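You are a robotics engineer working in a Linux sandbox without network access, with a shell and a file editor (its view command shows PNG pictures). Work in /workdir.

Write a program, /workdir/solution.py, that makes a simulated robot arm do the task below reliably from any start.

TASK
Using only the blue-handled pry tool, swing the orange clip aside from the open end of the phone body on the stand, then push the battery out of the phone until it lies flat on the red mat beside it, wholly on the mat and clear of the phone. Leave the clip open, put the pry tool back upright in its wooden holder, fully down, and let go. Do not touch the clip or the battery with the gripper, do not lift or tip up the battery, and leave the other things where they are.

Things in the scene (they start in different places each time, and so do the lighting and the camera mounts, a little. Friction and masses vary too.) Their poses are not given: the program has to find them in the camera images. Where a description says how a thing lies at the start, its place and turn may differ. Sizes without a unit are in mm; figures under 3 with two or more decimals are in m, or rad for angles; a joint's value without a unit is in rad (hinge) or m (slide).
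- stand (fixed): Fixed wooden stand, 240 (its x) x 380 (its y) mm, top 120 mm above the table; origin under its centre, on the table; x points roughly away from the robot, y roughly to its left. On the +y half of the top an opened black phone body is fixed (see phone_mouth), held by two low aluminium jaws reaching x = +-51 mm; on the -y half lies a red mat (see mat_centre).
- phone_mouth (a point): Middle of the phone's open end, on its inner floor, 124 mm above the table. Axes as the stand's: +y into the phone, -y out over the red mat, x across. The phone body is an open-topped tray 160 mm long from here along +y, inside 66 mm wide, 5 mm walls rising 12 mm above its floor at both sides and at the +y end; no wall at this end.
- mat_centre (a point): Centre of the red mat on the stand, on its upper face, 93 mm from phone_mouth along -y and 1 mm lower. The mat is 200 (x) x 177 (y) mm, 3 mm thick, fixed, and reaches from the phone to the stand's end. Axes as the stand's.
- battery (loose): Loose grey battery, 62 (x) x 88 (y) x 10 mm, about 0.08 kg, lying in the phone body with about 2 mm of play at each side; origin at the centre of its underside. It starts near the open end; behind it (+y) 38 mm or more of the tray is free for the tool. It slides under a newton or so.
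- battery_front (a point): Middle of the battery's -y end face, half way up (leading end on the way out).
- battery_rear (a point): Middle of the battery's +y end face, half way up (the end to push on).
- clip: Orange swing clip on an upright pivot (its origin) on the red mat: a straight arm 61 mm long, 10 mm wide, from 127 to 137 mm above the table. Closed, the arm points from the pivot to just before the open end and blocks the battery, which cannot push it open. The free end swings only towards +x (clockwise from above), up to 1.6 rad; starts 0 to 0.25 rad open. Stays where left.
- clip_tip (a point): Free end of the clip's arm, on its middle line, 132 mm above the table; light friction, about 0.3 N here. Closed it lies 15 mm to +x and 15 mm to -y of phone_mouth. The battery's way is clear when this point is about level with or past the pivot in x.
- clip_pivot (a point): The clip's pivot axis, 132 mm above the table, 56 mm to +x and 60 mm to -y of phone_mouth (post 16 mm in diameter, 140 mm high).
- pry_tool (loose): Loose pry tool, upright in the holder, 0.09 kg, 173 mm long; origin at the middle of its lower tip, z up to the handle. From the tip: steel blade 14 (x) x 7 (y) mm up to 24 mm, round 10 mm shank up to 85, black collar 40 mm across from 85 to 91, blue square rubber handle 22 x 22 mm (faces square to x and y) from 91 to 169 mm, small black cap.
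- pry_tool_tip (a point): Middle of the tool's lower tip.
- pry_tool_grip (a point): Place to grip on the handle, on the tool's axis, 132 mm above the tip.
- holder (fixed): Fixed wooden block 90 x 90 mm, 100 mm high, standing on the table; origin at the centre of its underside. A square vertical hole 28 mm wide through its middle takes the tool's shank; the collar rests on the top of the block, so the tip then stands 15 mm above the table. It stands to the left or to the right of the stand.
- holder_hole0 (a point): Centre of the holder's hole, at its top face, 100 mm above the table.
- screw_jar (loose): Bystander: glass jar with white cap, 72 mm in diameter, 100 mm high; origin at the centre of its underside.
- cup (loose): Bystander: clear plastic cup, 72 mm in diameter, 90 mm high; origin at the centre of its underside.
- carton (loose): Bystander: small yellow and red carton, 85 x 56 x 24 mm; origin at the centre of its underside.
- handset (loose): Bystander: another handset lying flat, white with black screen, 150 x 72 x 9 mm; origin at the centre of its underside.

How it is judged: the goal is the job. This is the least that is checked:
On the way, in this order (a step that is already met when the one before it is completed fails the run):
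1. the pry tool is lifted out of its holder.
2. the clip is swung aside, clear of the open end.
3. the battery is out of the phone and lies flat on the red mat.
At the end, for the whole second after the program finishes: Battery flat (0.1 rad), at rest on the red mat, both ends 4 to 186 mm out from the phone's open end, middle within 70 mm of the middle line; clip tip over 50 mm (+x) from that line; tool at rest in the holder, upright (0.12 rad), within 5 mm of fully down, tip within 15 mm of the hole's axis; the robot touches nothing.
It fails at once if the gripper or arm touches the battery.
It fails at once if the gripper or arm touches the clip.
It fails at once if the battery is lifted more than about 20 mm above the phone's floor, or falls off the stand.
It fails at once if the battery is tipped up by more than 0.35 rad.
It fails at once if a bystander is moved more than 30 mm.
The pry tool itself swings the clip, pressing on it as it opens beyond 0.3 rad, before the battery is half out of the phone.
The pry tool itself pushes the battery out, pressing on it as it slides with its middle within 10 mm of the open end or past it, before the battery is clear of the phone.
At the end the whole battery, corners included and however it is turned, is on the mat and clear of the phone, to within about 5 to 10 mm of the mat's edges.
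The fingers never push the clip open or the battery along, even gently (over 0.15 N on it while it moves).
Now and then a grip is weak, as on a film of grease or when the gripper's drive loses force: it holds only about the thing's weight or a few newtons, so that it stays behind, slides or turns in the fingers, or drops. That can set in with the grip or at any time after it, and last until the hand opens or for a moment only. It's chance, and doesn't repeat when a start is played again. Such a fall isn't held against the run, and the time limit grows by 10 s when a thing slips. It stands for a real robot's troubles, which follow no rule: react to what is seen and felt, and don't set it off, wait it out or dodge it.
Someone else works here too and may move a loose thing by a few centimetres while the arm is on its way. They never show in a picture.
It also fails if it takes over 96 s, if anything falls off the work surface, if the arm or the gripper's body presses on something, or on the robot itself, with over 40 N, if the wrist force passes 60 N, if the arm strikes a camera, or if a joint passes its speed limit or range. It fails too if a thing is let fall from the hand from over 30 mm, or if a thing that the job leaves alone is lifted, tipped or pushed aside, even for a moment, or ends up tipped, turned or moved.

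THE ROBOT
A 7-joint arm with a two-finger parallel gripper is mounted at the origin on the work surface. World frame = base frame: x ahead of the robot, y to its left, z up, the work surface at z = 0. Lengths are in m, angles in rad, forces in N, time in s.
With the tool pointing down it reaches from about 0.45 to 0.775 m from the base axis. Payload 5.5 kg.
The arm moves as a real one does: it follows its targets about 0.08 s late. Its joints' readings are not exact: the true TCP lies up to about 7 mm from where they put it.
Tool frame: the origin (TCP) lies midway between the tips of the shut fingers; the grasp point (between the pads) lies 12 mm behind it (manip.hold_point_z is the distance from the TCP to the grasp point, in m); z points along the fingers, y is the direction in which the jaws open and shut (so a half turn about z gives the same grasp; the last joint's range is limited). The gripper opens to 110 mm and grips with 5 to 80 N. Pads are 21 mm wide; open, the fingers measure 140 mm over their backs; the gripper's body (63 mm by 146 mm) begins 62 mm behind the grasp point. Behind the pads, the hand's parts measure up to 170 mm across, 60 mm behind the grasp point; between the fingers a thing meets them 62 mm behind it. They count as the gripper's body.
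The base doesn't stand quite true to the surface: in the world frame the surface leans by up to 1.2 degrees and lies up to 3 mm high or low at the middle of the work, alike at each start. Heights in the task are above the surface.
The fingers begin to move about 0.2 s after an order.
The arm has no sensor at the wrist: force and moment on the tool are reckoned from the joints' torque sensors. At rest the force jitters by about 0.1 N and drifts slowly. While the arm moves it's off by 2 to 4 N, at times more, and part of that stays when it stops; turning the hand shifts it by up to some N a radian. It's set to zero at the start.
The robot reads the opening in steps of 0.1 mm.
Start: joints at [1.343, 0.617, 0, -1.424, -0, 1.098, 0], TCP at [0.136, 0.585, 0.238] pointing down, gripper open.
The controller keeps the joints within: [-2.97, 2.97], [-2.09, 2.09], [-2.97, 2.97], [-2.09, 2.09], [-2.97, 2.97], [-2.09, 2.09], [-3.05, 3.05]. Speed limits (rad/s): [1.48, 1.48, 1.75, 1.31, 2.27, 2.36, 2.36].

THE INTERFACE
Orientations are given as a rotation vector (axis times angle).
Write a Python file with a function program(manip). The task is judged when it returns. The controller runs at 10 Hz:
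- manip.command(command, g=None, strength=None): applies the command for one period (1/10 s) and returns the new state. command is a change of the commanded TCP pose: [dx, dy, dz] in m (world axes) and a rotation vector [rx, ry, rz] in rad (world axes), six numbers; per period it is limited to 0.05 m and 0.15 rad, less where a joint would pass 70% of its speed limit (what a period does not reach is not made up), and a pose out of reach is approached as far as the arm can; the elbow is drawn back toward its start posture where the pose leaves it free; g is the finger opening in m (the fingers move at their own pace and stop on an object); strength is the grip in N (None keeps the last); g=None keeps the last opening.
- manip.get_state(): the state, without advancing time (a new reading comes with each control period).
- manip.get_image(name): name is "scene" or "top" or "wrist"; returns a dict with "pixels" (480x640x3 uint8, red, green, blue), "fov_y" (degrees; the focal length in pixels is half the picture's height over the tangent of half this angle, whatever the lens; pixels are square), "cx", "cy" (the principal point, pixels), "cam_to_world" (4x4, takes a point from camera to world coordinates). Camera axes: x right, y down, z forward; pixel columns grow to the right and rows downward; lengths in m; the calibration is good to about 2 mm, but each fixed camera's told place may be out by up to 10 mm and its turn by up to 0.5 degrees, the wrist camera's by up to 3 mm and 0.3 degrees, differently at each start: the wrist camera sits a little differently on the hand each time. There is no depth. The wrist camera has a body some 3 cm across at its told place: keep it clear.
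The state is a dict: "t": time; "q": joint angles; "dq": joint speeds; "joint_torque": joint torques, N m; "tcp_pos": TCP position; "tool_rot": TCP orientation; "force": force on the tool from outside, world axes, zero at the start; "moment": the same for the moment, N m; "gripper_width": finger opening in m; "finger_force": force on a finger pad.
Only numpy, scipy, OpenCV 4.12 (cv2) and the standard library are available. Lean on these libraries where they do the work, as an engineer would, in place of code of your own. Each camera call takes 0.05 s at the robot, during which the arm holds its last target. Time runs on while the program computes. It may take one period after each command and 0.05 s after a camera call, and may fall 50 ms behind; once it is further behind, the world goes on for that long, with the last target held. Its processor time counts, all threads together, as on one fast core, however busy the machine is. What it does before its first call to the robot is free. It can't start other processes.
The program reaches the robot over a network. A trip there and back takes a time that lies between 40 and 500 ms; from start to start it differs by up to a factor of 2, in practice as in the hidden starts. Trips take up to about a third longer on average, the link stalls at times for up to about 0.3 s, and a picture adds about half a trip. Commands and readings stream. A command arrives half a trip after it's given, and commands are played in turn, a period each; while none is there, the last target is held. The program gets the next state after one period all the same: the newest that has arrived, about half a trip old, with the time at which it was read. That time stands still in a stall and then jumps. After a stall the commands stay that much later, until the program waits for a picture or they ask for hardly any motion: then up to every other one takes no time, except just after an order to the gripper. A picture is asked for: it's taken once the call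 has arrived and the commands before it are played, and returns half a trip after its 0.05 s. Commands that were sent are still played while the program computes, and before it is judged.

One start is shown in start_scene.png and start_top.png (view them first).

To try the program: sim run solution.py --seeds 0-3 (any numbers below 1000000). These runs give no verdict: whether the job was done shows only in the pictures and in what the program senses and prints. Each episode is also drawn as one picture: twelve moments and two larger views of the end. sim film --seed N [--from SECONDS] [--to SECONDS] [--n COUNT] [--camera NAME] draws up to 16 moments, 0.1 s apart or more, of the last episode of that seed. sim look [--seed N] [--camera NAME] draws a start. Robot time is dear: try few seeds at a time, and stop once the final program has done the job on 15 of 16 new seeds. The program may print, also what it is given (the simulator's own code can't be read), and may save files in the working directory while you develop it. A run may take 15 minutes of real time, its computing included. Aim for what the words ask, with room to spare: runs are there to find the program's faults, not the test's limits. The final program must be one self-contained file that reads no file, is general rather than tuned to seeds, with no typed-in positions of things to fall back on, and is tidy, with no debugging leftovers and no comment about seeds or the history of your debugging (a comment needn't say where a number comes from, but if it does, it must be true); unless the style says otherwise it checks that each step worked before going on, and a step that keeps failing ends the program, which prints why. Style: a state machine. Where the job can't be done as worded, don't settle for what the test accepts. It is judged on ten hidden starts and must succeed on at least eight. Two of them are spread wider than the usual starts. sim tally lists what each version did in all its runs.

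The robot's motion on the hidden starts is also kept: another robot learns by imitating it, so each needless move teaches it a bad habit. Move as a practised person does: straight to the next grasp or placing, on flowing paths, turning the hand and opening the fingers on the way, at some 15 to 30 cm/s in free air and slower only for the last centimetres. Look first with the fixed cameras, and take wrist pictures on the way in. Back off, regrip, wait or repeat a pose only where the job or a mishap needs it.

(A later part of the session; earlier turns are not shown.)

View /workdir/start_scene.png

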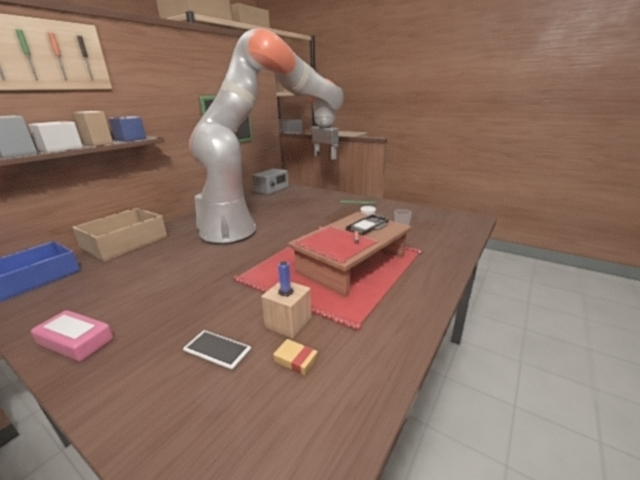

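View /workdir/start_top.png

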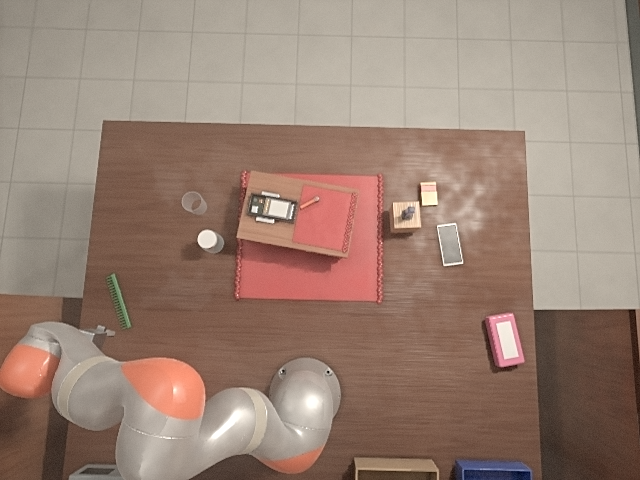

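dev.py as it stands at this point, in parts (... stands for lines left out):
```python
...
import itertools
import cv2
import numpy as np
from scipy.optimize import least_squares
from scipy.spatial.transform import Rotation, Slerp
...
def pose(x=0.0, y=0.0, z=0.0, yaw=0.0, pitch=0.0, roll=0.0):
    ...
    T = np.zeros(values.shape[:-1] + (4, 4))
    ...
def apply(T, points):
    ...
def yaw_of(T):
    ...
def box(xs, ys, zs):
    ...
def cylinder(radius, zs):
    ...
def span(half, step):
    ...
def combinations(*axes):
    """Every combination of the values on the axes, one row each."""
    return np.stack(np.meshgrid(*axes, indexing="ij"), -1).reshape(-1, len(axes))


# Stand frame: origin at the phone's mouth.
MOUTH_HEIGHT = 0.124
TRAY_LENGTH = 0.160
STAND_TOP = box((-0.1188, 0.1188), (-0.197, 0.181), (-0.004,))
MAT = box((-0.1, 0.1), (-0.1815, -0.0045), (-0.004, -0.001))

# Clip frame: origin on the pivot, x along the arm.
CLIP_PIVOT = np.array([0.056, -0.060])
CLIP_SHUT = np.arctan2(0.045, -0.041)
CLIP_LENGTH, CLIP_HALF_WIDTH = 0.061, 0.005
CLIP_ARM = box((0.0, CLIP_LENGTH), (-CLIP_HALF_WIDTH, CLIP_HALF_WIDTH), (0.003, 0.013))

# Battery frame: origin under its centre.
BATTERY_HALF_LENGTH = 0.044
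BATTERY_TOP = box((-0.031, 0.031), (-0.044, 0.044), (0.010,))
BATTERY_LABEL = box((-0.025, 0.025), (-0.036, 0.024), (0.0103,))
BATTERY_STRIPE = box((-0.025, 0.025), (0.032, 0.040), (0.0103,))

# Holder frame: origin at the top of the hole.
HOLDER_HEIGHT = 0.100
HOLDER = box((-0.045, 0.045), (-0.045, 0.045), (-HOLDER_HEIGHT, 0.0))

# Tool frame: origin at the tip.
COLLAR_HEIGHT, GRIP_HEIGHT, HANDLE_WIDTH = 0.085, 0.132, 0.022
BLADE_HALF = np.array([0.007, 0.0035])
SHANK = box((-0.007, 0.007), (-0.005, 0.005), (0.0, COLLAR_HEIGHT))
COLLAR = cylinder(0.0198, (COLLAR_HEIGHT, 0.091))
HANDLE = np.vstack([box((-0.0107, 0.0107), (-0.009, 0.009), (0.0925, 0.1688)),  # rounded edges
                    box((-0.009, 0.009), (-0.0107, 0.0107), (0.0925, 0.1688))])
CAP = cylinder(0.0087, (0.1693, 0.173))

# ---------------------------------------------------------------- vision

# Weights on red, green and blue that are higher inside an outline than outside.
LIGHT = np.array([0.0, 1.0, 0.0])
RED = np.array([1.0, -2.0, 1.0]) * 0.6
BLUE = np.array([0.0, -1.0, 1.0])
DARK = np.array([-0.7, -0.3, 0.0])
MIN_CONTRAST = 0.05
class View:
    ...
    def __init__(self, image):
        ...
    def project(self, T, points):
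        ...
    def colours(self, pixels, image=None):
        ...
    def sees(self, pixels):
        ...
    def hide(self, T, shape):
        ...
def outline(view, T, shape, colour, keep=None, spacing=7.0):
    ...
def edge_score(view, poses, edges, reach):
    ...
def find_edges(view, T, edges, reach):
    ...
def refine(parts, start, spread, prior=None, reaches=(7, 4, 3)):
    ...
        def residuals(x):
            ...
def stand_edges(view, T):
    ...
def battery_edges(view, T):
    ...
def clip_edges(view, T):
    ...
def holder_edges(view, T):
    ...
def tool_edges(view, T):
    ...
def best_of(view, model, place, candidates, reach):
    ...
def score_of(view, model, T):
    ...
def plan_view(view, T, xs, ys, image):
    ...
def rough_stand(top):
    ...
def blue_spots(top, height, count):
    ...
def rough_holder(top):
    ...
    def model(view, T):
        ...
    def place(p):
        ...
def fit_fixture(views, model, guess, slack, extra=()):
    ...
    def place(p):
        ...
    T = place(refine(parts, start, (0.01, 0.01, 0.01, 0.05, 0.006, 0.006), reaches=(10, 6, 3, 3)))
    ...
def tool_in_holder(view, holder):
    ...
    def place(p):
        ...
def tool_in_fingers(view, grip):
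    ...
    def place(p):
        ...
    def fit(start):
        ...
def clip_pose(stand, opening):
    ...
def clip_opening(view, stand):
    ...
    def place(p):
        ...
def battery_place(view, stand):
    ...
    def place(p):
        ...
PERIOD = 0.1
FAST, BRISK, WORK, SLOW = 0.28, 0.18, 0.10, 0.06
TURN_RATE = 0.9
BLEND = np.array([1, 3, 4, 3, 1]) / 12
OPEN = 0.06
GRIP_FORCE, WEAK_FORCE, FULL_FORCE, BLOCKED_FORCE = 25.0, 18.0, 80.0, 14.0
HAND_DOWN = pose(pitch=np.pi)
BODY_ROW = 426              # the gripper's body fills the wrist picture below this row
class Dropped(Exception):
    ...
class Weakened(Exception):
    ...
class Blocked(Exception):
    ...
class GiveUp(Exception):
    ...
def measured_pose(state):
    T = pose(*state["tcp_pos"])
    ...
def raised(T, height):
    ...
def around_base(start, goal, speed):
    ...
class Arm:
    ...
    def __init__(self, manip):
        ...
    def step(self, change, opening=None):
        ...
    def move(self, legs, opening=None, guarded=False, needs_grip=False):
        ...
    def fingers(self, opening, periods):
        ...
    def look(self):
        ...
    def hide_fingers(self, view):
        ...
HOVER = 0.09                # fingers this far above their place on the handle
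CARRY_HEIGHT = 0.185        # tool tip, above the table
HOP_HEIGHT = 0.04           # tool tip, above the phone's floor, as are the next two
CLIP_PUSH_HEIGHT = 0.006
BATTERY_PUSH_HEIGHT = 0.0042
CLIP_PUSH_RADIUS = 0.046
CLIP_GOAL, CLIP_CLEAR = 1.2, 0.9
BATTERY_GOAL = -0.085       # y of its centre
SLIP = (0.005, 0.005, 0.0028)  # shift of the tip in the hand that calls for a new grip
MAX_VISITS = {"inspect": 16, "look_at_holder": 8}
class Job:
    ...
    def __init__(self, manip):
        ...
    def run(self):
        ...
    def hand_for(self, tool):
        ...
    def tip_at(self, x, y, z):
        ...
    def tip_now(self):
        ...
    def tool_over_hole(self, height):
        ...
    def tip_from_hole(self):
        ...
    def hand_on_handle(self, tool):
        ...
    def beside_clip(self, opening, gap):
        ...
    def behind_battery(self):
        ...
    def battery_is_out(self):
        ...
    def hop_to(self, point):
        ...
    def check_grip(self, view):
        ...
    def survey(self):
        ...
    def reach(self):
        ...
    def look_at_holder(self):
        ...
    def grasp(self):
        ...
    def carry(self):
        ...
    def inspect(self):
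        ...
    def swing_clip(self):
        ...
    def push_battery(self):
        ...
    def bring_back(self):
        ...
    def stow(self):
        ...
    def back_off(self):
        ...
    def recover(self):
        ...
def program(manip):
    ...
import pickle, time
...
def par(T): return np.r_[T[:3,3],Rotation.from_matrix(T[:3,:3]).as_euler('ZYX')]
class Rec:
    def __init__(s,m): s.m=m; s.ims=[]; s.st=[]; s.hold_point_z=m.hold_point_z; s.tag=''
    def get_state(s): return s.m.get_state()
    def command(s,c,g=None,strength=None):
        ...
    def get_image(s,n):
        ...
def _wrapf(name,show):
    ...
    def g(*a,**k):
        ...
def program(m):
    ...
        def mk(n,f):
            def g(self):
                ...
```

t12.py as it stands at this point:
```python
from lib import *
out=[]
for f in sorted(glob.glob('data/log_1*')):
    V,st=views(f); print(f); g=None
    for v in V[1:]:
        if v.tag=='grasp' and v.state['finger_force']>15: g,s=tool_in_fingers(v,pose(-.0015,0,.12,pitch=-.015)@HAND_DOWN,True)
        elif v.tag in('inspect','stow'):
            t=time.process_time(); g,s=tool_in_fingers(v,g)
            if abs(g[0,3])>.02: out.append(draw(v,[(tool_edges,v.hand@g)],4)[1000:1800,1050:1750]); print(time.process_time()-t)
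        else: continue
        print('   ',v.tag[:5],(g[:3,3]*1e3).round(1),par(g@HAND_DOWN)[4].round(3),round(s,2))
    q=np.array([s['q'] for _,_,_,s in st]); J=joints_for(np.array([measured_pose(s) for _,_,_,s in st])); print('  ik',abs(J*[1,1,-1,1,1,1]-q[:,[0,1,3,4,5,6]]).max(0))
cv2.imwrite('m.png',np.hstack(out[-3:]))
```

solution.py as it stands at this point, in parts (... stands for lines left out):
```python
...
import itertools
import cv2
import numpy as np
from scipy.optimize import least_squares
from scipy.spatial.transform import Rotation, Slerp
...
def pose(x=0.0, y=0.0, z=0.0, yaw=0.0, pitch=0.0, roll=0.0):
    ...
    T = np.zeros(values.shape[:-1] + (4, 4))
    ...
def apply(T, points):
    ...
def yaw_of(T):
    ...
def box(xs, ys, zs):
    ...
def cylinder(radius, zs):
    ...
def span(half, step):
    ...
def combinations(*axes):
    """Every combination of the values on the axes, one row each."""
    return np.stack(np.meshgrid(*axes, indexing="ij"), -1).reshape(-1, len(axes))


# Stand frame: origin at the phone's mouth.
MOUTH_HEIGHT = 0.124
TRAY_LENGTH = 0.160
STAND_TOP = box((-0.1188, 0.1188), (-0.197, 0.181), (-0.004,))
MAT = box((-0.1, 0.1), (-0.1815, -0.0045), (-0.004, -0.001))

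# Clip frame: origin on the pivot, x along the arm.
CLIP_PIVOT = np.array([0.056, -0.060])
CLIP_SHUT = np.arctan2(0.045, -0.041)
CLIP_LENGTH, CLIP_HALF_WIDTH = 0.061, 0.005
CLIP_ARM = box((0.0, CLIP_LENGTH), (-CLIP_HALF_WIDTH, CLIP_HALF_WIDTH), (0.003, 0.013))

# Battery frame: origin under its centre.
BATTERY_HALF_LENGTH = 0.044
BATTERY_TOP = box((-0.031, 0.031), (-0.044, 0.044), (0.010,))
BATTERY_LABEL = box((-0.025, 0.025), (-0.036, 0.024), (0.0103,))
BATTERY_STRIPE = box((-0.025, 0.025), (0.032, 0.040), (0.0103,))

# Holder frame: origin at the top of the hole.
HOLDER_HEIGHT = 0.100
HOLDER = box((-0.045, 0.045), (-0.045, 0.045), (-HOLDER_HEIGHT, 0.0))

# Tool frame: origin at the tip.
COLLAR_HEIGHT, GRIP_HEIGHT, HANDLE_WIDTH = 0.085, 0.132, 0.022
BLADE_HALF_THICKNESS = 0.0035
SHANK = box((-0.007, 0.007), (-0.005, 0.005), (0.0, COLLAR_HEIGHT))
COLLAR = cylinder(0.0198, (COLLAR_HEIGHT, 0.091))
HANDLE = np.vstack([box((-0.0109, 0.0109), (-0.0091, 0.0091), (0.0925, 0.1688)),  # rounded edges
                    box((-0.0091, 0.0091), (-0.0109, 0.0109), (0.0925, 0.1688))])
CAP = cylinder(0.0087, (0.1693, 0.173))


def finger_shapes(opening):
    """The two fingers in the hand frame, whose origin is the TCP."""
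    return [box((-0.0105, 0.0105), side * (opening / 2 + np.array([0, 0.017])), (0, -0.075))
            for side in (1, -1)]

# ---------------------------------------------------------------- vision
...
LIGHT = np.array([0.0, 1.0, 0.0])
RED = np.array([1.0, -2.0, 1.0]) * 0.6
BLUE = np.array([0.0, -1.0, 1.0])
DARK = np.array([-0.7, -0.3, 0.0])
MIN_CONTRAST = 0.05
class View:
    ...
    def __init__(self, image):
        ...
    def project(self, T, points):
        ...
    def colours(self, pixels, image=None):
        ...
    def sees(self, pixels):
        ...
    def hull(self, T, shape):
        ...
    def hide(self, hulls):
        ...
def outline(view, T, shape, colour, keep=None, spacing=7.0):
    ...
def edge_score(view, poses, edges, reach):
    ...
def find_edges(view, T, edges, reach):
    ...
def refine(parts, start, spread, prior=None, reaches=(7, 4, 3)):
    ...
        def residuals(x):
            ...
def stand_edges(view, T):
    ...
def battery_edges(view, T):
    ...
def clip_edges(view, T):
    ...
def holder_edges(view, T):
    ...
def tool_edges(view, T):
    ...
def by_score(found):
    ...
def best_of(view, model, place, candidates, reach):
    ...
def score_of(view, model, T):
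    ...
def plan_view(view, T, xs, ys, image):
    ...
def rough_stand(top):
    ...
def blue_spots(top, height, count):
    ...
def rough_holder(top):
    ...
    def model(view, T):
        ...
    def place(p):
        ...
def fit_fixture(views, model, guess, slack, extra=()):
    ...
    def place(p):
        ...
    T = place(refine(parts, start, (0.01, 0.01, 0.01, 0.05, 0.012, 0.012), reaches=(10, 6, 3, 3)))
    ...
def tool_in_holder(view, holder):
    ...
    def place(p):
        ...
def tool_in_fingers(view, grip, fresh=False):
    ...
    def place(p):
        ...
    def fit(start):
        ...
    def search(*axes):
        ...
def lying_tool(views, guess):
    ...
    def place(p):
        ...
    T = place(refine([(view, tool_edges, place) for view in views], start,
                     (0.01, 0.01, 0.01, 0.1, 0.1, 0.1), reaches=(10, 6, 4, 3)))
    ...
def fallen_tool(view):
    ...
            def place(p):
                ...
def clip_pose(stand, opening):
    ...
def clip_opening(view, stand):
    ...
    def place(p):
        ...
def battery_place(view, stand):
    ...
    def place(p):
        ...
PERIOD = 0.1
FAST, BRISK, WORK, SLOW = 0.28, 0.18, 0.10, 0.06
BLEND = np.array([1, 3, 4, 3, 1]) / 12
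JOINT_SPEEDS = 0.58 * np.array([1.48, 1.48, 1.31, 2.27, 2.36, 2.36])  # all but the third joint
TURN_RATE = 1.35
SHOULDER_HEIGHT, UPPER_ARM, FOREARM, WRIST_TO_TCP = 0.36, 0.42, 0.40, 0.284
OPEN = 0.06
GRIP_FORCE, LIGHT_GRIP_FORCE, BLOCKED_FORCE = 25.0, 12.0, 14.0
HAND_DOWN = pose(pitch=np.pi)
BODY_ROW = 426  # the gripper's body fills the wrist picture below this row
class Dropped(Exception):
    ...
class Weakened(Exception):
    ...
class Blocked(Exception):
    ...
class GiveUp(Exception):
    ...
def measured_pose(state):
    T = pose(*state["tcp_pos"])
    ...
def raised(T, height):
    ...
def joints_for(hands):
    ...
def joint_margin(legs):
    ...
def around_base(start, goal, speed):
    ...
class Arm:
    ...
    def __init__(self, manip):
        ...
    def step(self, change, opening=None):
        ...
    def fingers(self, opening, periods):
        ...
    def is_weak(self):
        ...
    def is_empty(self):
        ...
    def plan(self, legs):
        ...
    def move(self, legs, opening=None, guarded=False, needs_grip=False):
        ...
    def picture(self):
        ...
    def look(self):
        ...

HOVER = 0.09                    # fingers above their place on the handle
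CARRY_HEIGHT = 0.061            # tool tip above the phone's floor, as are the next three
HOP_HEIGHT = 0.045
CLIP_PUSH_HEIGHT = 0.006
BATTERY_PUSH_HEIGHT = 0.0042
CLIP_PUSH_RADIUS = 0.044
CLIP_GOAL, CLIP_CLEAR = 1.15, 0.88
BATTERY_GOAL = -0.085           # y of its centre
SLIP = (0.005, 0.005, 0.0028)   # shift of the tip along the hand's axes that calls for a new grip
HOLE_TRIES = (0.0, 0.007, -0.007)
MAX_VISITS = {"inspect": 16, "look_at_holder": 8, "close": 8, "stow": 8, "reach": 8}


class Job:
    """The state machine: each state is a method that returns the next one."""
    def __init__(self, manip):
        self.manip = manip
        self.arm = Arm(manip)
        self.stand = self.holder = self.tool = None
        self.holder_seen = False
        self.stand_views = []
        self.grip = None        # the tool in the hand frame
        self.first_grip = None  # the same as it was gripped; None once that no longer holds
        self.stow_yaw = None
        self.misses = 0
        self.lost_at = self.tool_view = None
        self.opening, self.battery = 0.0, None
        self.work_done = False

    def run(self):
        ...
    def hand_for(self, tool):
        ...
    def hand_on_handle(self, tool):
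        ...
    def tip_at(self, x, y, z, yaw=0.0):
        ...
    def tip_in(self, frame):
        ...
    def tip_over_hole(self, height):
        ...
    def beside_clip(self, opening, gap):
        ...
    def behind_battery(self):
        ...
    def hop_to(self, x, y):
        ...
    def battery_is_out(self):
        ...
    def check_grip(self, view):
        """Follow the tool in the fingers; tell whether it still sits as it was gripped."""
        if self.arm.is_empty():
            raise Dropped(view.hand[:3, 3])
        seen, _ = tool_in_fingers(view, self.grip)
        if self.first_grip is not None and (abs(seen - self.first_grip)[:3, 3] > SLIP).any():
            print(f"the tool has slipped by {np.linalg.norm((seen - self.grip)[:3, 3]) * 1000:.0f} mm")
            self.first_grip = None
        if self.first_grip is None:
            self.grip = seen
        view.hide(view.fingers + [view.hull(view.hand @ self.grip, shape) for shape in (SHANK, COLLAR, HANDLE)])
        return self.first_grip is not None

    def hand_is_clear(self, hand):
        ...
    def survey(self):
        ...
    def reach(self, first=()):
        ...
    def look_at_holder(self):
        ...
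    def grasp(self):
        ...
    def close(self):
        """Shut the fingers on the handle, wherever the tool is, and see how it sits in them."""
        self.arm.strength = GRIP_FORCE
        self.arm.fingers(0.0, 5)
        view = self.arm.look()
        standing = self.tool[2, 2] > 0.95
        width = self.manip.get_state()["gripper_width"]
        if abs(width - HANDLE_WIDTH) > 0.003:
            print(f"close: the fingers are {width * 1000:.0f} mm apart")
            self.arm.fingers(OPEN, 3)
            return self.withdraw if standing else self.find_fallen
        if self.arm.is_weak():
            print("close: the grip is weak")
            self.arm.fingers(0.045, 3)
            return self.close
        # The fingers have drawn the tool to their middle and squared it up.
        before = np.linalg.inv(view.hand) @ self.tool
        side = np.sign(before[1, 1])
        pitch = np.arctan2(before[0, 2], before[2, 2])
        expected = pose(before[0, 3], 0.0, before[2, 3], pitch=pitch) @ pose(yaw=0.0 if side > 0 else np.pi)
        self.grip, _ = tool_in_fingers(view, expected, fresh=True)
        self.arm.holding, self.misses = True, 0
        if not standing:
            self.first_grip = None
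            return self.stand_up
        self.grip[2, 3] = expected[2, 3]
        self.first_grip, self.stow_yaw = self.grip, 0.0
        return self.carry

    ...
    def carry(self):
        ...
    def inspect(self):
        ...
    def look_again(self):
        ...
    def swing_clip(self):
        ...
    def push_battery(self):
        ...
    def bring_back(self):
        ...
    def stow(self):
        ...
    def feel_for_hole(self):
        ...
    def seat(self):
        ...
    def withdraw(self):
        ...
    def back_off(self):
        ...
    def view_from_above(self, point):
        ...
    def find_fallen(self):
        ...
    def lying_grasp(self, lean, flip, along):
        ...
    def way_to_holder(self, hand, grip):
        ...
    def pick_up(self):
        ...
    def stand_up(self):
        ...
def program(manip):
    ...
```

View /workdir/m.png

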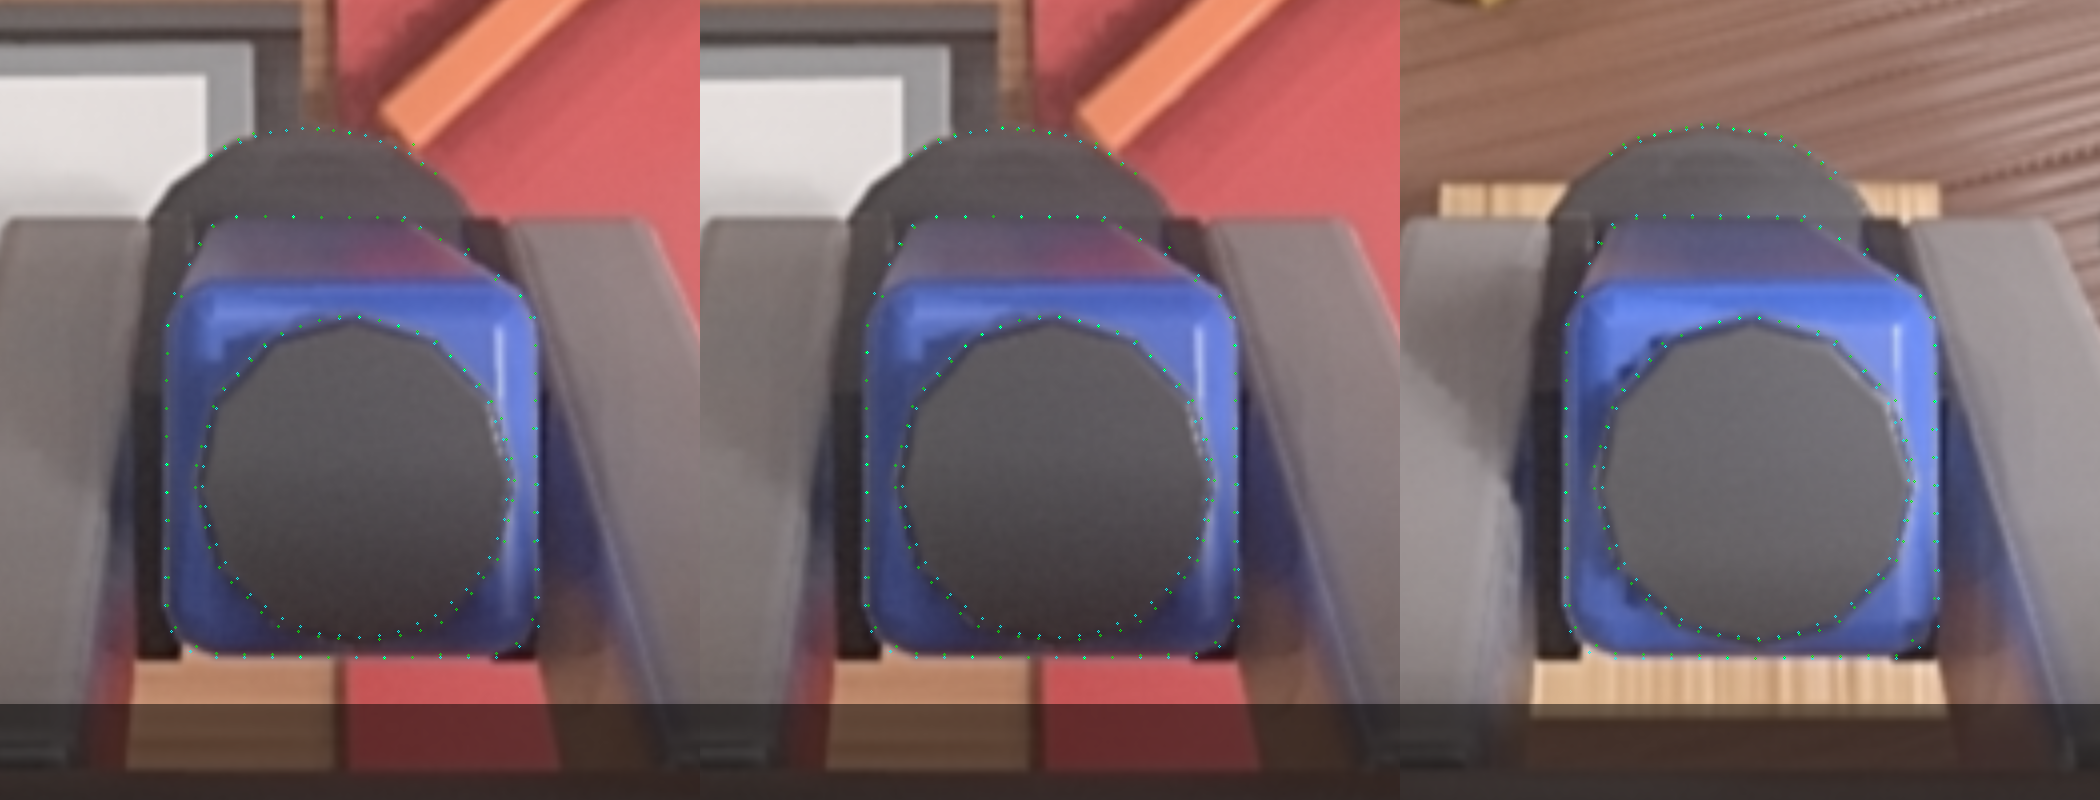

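```bash
cd /workdir; python3 - <<'E'
s=open('p1.py').read()
s=s.replace("0.0109","0.0107").replace("-0.0091, 0.0091","-0.009, 0.009")
s=s.replace("CAP = cylinder(0.0087, (0.1693, 0.173))\n","CAP = cylinder(0.0087, (0.1693, 0.173))\nTOOL_MARKS = np.array([COLLAR.mean(0), CAP.mean(0)])\n")
open('p1.py','w').write(s)
s=open('p2.py').read()
s=s.replace('''        if self.first_grip is not None and (abs(seen - self.first_grip)[:3, 3] > SLIP).any():
            print(f"the tool has slipped by {np.linalg.norm((seen - self.grip)[:3, 3]) * 1000:.0f} mm")
            self.first_grip = None
''','''        if self.first_grip is not None:
            then, now = (view.project(view.hand @ grip, TOOL_MARKS) for grip in (self.first_grip, seen))
            if abs(now - then).max() > SLIP_PIXELS:
                print(f"the tool's tip has slipped by {np.linalg.norm((seen - self.grip)[:3, 3]) * 1000:.0f} mm")
                self.first_grip = None
''')
s=s.replace("SLIP = (0.005, 0.005, 0.0028)   # shift of the tip along the hand's axes that calls for a new grip","SLIP_PIXELS = 7                 # shift of the cap or collar in the picture that calls for a new grip")
s=s.replace('''        self.grip[2, 3] = expected[2, 3]
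        self.first_grip, self.stow_yaw = self.grip, 0.0
''','''        self.first_grip, self.stow_yaw = self.grip.copy(), 0.0
        self.grip[2, 3] = expected[2, 3]  # the holder's top gives the height better than the picture does
''').replace("# the same as it was gripped; None once that no longer holds","# the same as first seen; None once the tool no longer sits so")
open('p2.py','w').write(s)
s=open('t12.py').read()
s=s.replace("True)\n","True); g0=g\n",1).replace("round(s,2))","round(s,2),abs(v.project(v.hand@g,TOOL_MARKS)-v.project(v.hand@g0,TOOL_MARKS)).max().round(1))")
open('t12.py','w').write(s)
E
cat p1.py p2.py > solution.py; python3 t12.py | grep -v ik | awk '{printf "%s%s", $0, (NR%2?"  |":"\n")}'; cat solution.py dbg.py > dev.py; sim run dev.py --seeds 15-16 | sed 's/array//g' | cut -c1-150
```

```text
data/log_1799217462230.pkl  |    grasp [ -4.   -0.6 118.8] -0.032 0.89 0.0
    inspe [ -3.7  -0.6 117.2] -0.023 0.99 1.1  |    inspe [ -3.3  -0.6 117.4] -0.022 0.83 1.1
    inspe [ -3.7  -0.6 117.2] -0.023 0.98 1.0  |    stow [ -3.8  -0.7 117.7] -0.026 0.92 0.7
data/log_1799217571227.pkl  |    grasp [ -1.5   0.5 121.5] -0.017 0.96 0.0
    inspe [ -1.4   0.6 122. ] -0.018 0.97 0.3  |    inspe [ -1.2   0.6 121.9] -0.017 0.86 0.3
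    inspe [ -1.1   0.6 122.1] -0.017 0.99 0.5  |    stow [ -1.4   0.6 121.7] -0.017 0.99 0.1
data/log_1799217574372.pkl  |    grasp [ -2.7   0.7 120.4] -0.027 0.91 0.0
    inspe [ -1.3   0.6 120.8] -0.015 0.95 3.8  |    inspe [ -1.    0.7 120.3] -0.011 0.84 3.5
    inspe [ -1.2   0.7 120.9] -0.015 0.94 3.8  |    stow [ -1.4   0.7 121. ] -0.016 0.96 3.9
data/log_1799217585836.pkl  |    grasp [ -2.2  -1.4 119.8] -0.024 0.88 0.0
    inspe [ -1.6  -1.3 122.3] -0.027 1.0 3.6  |    inspe [ -1.2  -1.2 122.3] -0.023 0.91 4.6
    inspe [  1.   -1.3 114.3] -0.003 0.94 18.3  |    stow [ -0.9  -1.3 111.8] -0.016 0.95 28.4
    grasp [ -2.2  -1.3 120.7] -0.03 0.89 0.0  |    inspe [ -0.6  -1.3 121.6] -0.019 0.94 4.2
    inspe [ -0.9  -1.2 121.6] -0.021 0.98 4.0  |    stow [ -0.7  -1.2 119.6] -0.011 0.94 3.0
data/log_1799217761666.pkl  |    grasp [ -2.2  -1.8 120.4] -0.02 0.92 0.0
    inspe [ -2.   -1.8 120.6] -0.019 0.97 0.1  |    inspe [ -1.9  -1.8 120.4] -0.018 0.86 0.3
    inspe [ -2.   -1.7 120.6] -0.019 0.96 0.2  |    stow [ -2.1  -1.8 120.9] -0.021 0.92 0.3
data/log_1799217762391.pkl  |    grasp [ -1.7  -0.  120.4] -0.021 0.88 0.0
    inspe [ -1.4  -0.1 120.8] -0.021 0.94 0.6  |    inspe [ -1.3  -0.  121.5] -0.024 0.84 0.4
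    inspe [ -1.4  -0.1 121. ] -0.022 0.94 0.3  |    stow [ -1.6  -0.1 121.7] -0.026 0.97 0.9
data/log_1799217762572.pkl  |    grasp [ -1.4  -1.  121.7] -0.023 0.99 0.0
    inspe [ -1.3  -1.1 121.9] -0.024 1.0 0.2  |    inspe [ -1.1  -1.2 122.4] -0.025 0.84 0.4
    inspe [ -1.3  -1.2 122.7] -0.027 0.98 0.5  |    stow [ -1.6  -1.2 122.9] -0.03 0.93 0.5
data/log_1799217774538.pkl  |    grasp [ -1.6   2.4 121.4] -0.019 0.86 0.0
    inspe [ -1.3   2.3 121.5] -0.018 0.98 0.4  |    inspe [ -1.1   2.3 121.7] -0.017 0.84 0.6
    stow [ -1.4   2.3 121.6] -0.019 0.9 0.5  |    grasp [ -5.9   1.1 119.6] -0.078 0.87 0.0
    inspe [ -0.4   1.1 125.3] -0.039 0.83 21.2  |    inspe [ -0.5   1.2 124.1] -0.034 0.96 20.6
    stow [ -1.4   1.3 123.8] -0.039 0.97 20.3  |data/log_1799217777707.pkl
    grasp [ -2.    0.3 120.8] -0.024 0.95 0.0  |    inspe [ -1.7   0.2 120.5] -0.021 0.98 0.3
    inspe [ -1.6   0.2 121.1] -0.022 0.93 0.4  |    inspe [ -1.6   0.3 120.5] -0.019 0.98 0.4
    stow [ -1.9   0.2 121.9] -0.028 0.98 0.7  |data/log_1799217779626.pkl
    grasp [ -1.4  -0.7 120.8] -0.015 0.92 0.0  |    inspe [ -1.2  -0.8 121.2] -0.015 1.0 0.3
    inspe [ -1.1  -0.8 121. ] -0.014 0.91 0.2  |    inspe [ -1.1  -0.8 121.1] -0.014 1.0 0.3
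    stow [ -1.3  -0.8 121.3] -0.016 0.97 0.4  |data/log_1799217784242.pkl
    grasp [ -2.1   0.2 120.7] -0.021 0.89 0.0  |    inspe [ -2.1   0.2 121.7] -0.025 0.98 0.7
0.3909851249999998  |    inspe [ 54.1   0.2 114.3] 0.396 0.87 70.1
0.05069542800000004  |    inspe [ 54.2   0.2 114.3] 0.396 0.81 70.2
0.05020589799999975  |    inspe [ 54.2   0.2 114.3] 0.396 0.81 70.2
0.05110931900000004  |    stow [ 54.    0.2 114.5] 0.395 0.87 70.2
data/log_1799217791919.pkl  |    grasp [ -2.1   1.1 121.3] -0.023 0.89 0.0
    inspe [ -1.8   1.1 121.3] -0.021 0.95 0.3  |    inspe [ -1.7   1.1 121.5] -0.021 0.82 0.4
    inspe [ -1.8   1.2 121.3] -0.021 0.95 0.4  |    stow [ -2.1   1.1 122.1] -0.026 0.97 0.5
seed 15: ran (24.37 s, 0.43 s of it while the program computed)
  peaks (forces smoothed over 0.04 s; joint_speed as a share of its limit): {'wrist_N': 2.69, 'joint_speed': 0.54}
  printed:
    0.2 survey w=0.1105 ff=0.0
    5.4 look_at_holder w=0.0600 ff=0.0
          fit_fixture (([ 0.517 , -0.3759,  0.106 ,  0.0364, -0.0164, -0.0064]), 0.91)
          tool_in_holder (([-0.0003,  0.0017, -0.085 ,  0.1241,  0.    ,  0.    ]), 0.85)
    5.7 grasp w=0.0600 ff=0.0
    6.8 close w=0.0600 ff=0.0
          tool_in_fingers (([-0.0014,  0.0024,  0.1208,  0.    , -0.0176,  0.    ]), 0.85)
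    7.6 carry w=0.0219 ff=25.0
    10.0 inspect w=0.0219 ff=25.0
          tool_in_fingers (([-0.0012,  0.0023,  0.1212, -0.    , -0.0172,  0.    ]), 0.98)
          fit_fixture (([ 0.5558, -0.0095,  0.126 , -0.1876, -0.0056,  0.0053]), 0.88)
          clip_opening (0.11, 0.81)
          battery_place (([-0.0009,  0.0553,  0.0013]), 0.99)
    10.3 swing_clip w=0.0219 ff=25.0
    14.4 inspect w=0.0219 ff=25.0
          tool_in_fingers (([-0.0007,  0.0023,  0.121 ,  0.    , -0.0136, -0.    ]), 0.84)
          fit_fixture (([ 0.5554, -0.01  ,  0.1278, -0.1859, -0.0238,  0.0074]), 0.93)
          clip_opening (0.97, 0.77)
          battery_place (([-0.0002,  0.0558,  0.002 ]), 0.99)
    14.8 push_battery w=0.0219 ff=25.0
    17.4 inspect w=0.0219 ff=24.9
          tool_in_fingers (([-0.0009,  0.0023,  0.1213,  0.    , -0.0158,  0.    ]), 0.96)
          clip_opening (1.0, 0.84)
          battery_place (([ 0.0003, -0.0843,  0.0004]), 0.99)
    17.7 bring_back w=0.0219 ff=24.9
    19.7 stow w=0.0219 ff=25.0
          tool_in_fingers (([-0.0014,  0.0024,  0.1213,  0.    , -0.0185, -0.    ]), 0.96)
    19.9 seat w=0.0219 ff=25.0
    21.7 withdraw w=0.0219 ff=25.0
    22.7 look_at_holder w=0.0600 ff=0.0
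          tool_in_holder (([ 0.0002,  0.0006, -0.085 ,  0.0139,  0.    ,  0.    ]), 0.89)
    done: the clip is open, the battery is on the mat, the tool is in its holder
seed 16: ran (24.08 s, 0.43 s of it while the program computed)
  peaks (forces smoothed over 0.04 s; joint_speed as a share of its limit): {'wrist_N': 2.59, 'joint_speed': 0.54}
  printed:
    0.1 survey w=0.1105 ff=0.0
    5.3 look_at_holder w=0.0600 ff=0.0
          fit_fixture (([ 0.5276, -0.3652,  0.1059, -0.2436, -0.0142, -0.001 ]), 0.8)
          tool_in_holder (([-0.001 , -0.0009, -0.085 , -0.0705,  0.    ,  0.    ]), 0.81)
    5.5 grasp w=0.0600 ff=0.0
    6.6 close w=0.0600 ff=0.0
          tool_in_fingers (([-0.0019,  0.0002,  0.1206,  0.    , -0.0204,  0.    ]), 0.89)
    7.3 carry w=0.0219 ff=25.0
    9.9 inspect w=0.0219 ff=25.0
          tool_in_fingers (([-0.0019,  0.0002,  0.1216,  0.    , -0.0244,  0.    ]), 0.98)
          fit_fixture (([ 0.5759,  0.0378,  0.1279, -0.0661, -0.026 , -0.0018]), 0.97)
          clip_opening (0.01, 0.8)
          battery_place (([-0.0001,  0.0534,  0.0104]), 0.98)
    10.2 swing_clip w=0.0219 ff=25.0
    14.3 inspect w=0.0219 ff=25.0
          tool_in_fingers (([-0.0018,  0.0002,  0.1216,  0.    , -0.0235,  0.    ]), 0.93)
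          fit_fixture (([ 0.5759,  0.038 ,  0.1279, -0.0662, -0.0221, -0.0035]), 0.86)
          clip_opening (0.98, 0.55)
          battery_place (([-0.0009,  0.0542,  0.0115]), 0.99)
    14.5 push_battery w=0.0219 ff=25.0
    17.1 inspect w=0.0219 ff=25.0
          tool_in_fingers (([-0.0018,  0.0002,  0.1215,  0.    , -0.0232,  0.    ]), 0.97)
          clip_opening (1.0, 0.9)
          battery_place (([-0.0009, -0.0843, -0.0017]), 0.99)
    17.4 bring_back w=0.0219 ff=25.0
    19.6 stow w=0.0219 ff=25.0
          tool_in_fingers (([-0.0019,  0.0002,  0.1212,  0.    , -0.0223,  0.    ]), 0.96)
    19.8 seat w=0.0219 ff=25.0
    21.6 withdraw w=0.0225 ff=0.0
    22.6 look_at_holder w=0.0600 ff=0.0
          tool_in_holder (([ 0.0002,  0.0002, -0.085 ,  0.0037,  0.    , -0.    ]), 0.82)
    done: the clip is open, the battery is on the mat, the tool is in its holder
seed 15 drawn, picture: /workdir/pics/film_28_15.png
seed 16 drawn, picture: /workdir/pics/film_28_16.png
2 run
```

```bash
cd /workdir; sed -i 's/CLIP_GOAL, CLIP_CLEAR = 1.15, 0.88/CLIP_GOAL, CLIP_CLEAR = 1.25, 0.88/' p2.py; cat p1.py p2.py > solution.py
cat > inj.py <<'E'

_carry=Job.carry
def carry(self):
    if hasattr(self,'tt'): return _carry(self)
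    self.tt=1; A=self.arm
    if MODE[0]=='turn':
        A.move([(raised(A.target,.065),BRISK)]); A.strength=5; A.fingers(None,3)
        A.move([(pose(*self.holder[:3,:3]@(MODE[1],0,0))@A.target,SLOW)]); A.strength=25; A.fingers(None,3)
        A.move([(raised(A.target,.05),BRISK)]); self.misses=MODE[2]
        A.target=A.target; up=raised(A.target,.03); A.move([(up,BRISK)]+around_base(up,self.tip_at(.01,-.04,.06),FAST)); return self.inspect
    up=raised(A.target,.145); _,x,y,z,yaw=MODE
    tip=self.stand@pose(x,y,z,yaw,0.25); h=self.hand_for(tip); hi=raised(h,.19-tip[2,3])
    A.move([(up,BRISK)]+around_base(up,hi,FAST)+[(h,WORK)]); A.holding=False; A.fingers(.1,10); A.move([(raised(A.target,.3-A.target[2,3]),BRISK)],opening=0); A.fingers(0,3)
    raise Dropped(A.target[:3,3].copy())
Job.carry=carry
E
inj(){ (cat solution.py; echo "MODE=$2"; cat inj.py dbg.py) > dev$1.py; sim run dev$1.py --seeds $1 | sed 's/array//g' | cut -c1-170; }; declare -f inj > inj.sh
inj 18 "('turn',0.045,1)"; inj 5 "('drop',-0.05,-0.13,0.006,-0.2)"
```

```text
seed 18: ran (38.33 s, 0.88 s of it while the program computed)
  peaks (forces smoothed over 0.04 s; joint_speed as a share of its limit): {'wrist_N': 2.65, 'joint_speed': 0.54}
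  printed:
    0.2 survey w=0.1105 ff=0.0
    2.1 look_at_holder w=0.0600 ff=0.0
          fit_fixture (([ 0.3597,  0.4007,  0.096 ,  0.2811, -0.015 , -0.0029]), 0.79)
          tool_in_holder (([ 0.0002,  0.0007, -0.085 ,  0.0319,  0.    ,  0.    ]), 0.85)
    2.3 grasp w=0.0600 ff=0.0
    3.5 close w=0.0600 ff=0.0
          tool_in_fingers (([-0.0013, -0.0008,  0.1203, -0.    , -0.0134,  0.    ]), 0.91)
    4.3 carry w=0.0219 ff=25.0
    10.1 inspect w=0.0219 ff=25.0
          tool_in_fingers (([ 0.0436, -0.0008,  0.1183, -0.    ,  0.3209, -0.    ]), 0.89)
    the tool's tip has slipped by 45 mm
          fit_fixture (([ 0.4808, -0.0171,  0.1255, -0.1723, -0.0248,  0.0064]), 0.95)
          clip_opening (0.13, 0.92)
          battery_place (([0.0007, 0.0611, 0.0042]), 0.98)
    10.8 bring_back w=0.0219 ff=25.0
    13.0 stow w=0.0219 ff=25.0
          tool_in_fingers (([ 0.0438, -0.0008,  0.1181, -0.    ,  0.3222,  0.    ]), 0.88)
    13.3 feel_for_hole w=0.0219 ff=25.0
          tool_in_fingers (([ 0.044 , -0.0008,  0.1179, -0.    ,  0.3244,  0.    ]), 0.89)
    15.5 seat w=0.0220 ff=12.0
    16.8 withdraw w=0.0220 ff=12.0
    18.0 look_at_holder w=0.0600 ff=0.0
          tool_in_holder (([ 0.005 ,  0.0004, -0.085 ,  0.0054,  0.    ,  0.    ]), 0.87)
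    18.3 grasp w=0.0600 ff=0.0
    19.4 close w=0.0600 ff=0.0
          tool_in_fingers (([-0.0015, -0.0008,  0.1204,  0.    , -0.014 , -0.    ]), 0.96)
    20.2 carry w=0.0219 ff=25.0
    23.2 inspect w=0.0219 ff=25.0
          tool_in_fingers (([-0.0013, -0.0008,  0.1205,  0.    , -0.0132,  0.    ]), 0.96)
          fit_fixture (([ 0.4802, -0.0174,  0.1257, -0.1663, -0.0179,  0.0091]), 0.91)
          clip_opening (0.14, 0.9)
          battery_place (([ 0.0018,  0.0614, -0.0021]), 0.97)
    23.5 swing_clip w=0.0219 ff=25.0
    27.7 inspect w=0.0219 ff=25.0
          tool_in_fingers (([-0.0013, -0.0008,  0.1203,  0.    , -0.0116,  0.    ]), 0.92)
          clip_opening (1.11, 0.9)
          battery_place (([ 0.0005,  0.0624, -0.004 ]), 0.99)
    28.0 push_battery w=0.0219 ff=25.0
    30.7 inspect w=0.0219 ff=25.0
          tool_in_fingers (([-0.0013, -0.0008,  0.1203,  0.    , -0.0122, -0.    ]), 1.0)
          clip_opening (1.14, 0.93)
          battery_place (([ 0.0008, -0.0844, -0.0014]), 0.99)
    31.0 bring_back w=0.0219 ff=25.0
    33.6 stow w=0.0219 ff=25.0
          tool_in_fingers (([-0.0015, -0.0008,  0.1205,  0.    , -0.0137, -0.    ]), 0.97)
    33.9 seat w=0.0219 ff=25.0
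    35.7 withdraw w=0.0219 ff=25.0
    36.7 look_at_holder w=0.0600 ff=0.0
          tool_in_holder (([ 0.0002,  0.0004, -0.085 ,  0.0058,  0.    ,  0.    ]), 0.82)
    done: the clip is open, the battery is on the mat, the tool is in its holder
seed 18 drawn, picture: /workdir/pics/film_29_18.png
1 run
seed 5: ran (13.36 s, 0.33 s of it while the program computed)
  peaks (forces smoothed over 0.04 s; joint_speed as a share of its limit): {'wrist_N': 2.67, 'joint_speed': 0.42}
  printed:
    0.2 survey w=0.1105 ff=0.0
    2.4 look_at_holder w=0.0600 ff=0.0
          fit_fixture (([ 0.4458,  0.4025,  0.0946, -0.0489, -0.0179, -0.0004]), 0.86)
          tool_in_holder (([ 0.0005, -0.0018, -0.085 , -0.0635,  0.    ,  0.    ]), 0.79)
    2.8 grasp w=0.0600 ff=0.0
    3.9 close w=0.0600 ff=0.0
          tool_in_fingers (([-0.0015, -0.001 ,  0.1202, -0.    , -0.0136,  0.    ]), 0.85)
    4.8 carry w=0.0219 ff=25.0
    carry: the tool has left the fingers
    10.9 find_fallen w=0.0005 ff=0.0
          lying_tool (([ 0.6938, -0.2097,  0.1135]), ([-0.9001,  0.4303, -0.0688]), 0.72)
          lying_tool (([ 0.6954, -0.2104,  0.0884]), ([ 0.9176, -0.3909, -0.0728]), 0.69)
          fallen_tool (([ 0.6938, -0.2097,  0.1135]), ([-0.9001,  0.4303, -0.0688]), ([-0.0557,  0.0429,  0.9975]))
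    12.0 pick_up w=0.0600 ff=0.0
    stopped: the tool has fallen where the hand cannot get at it
seed 5 drawn, picture: /workdir/pics/film_30_5.png
1 run
```

View /workdir/pics/film_30_5.png

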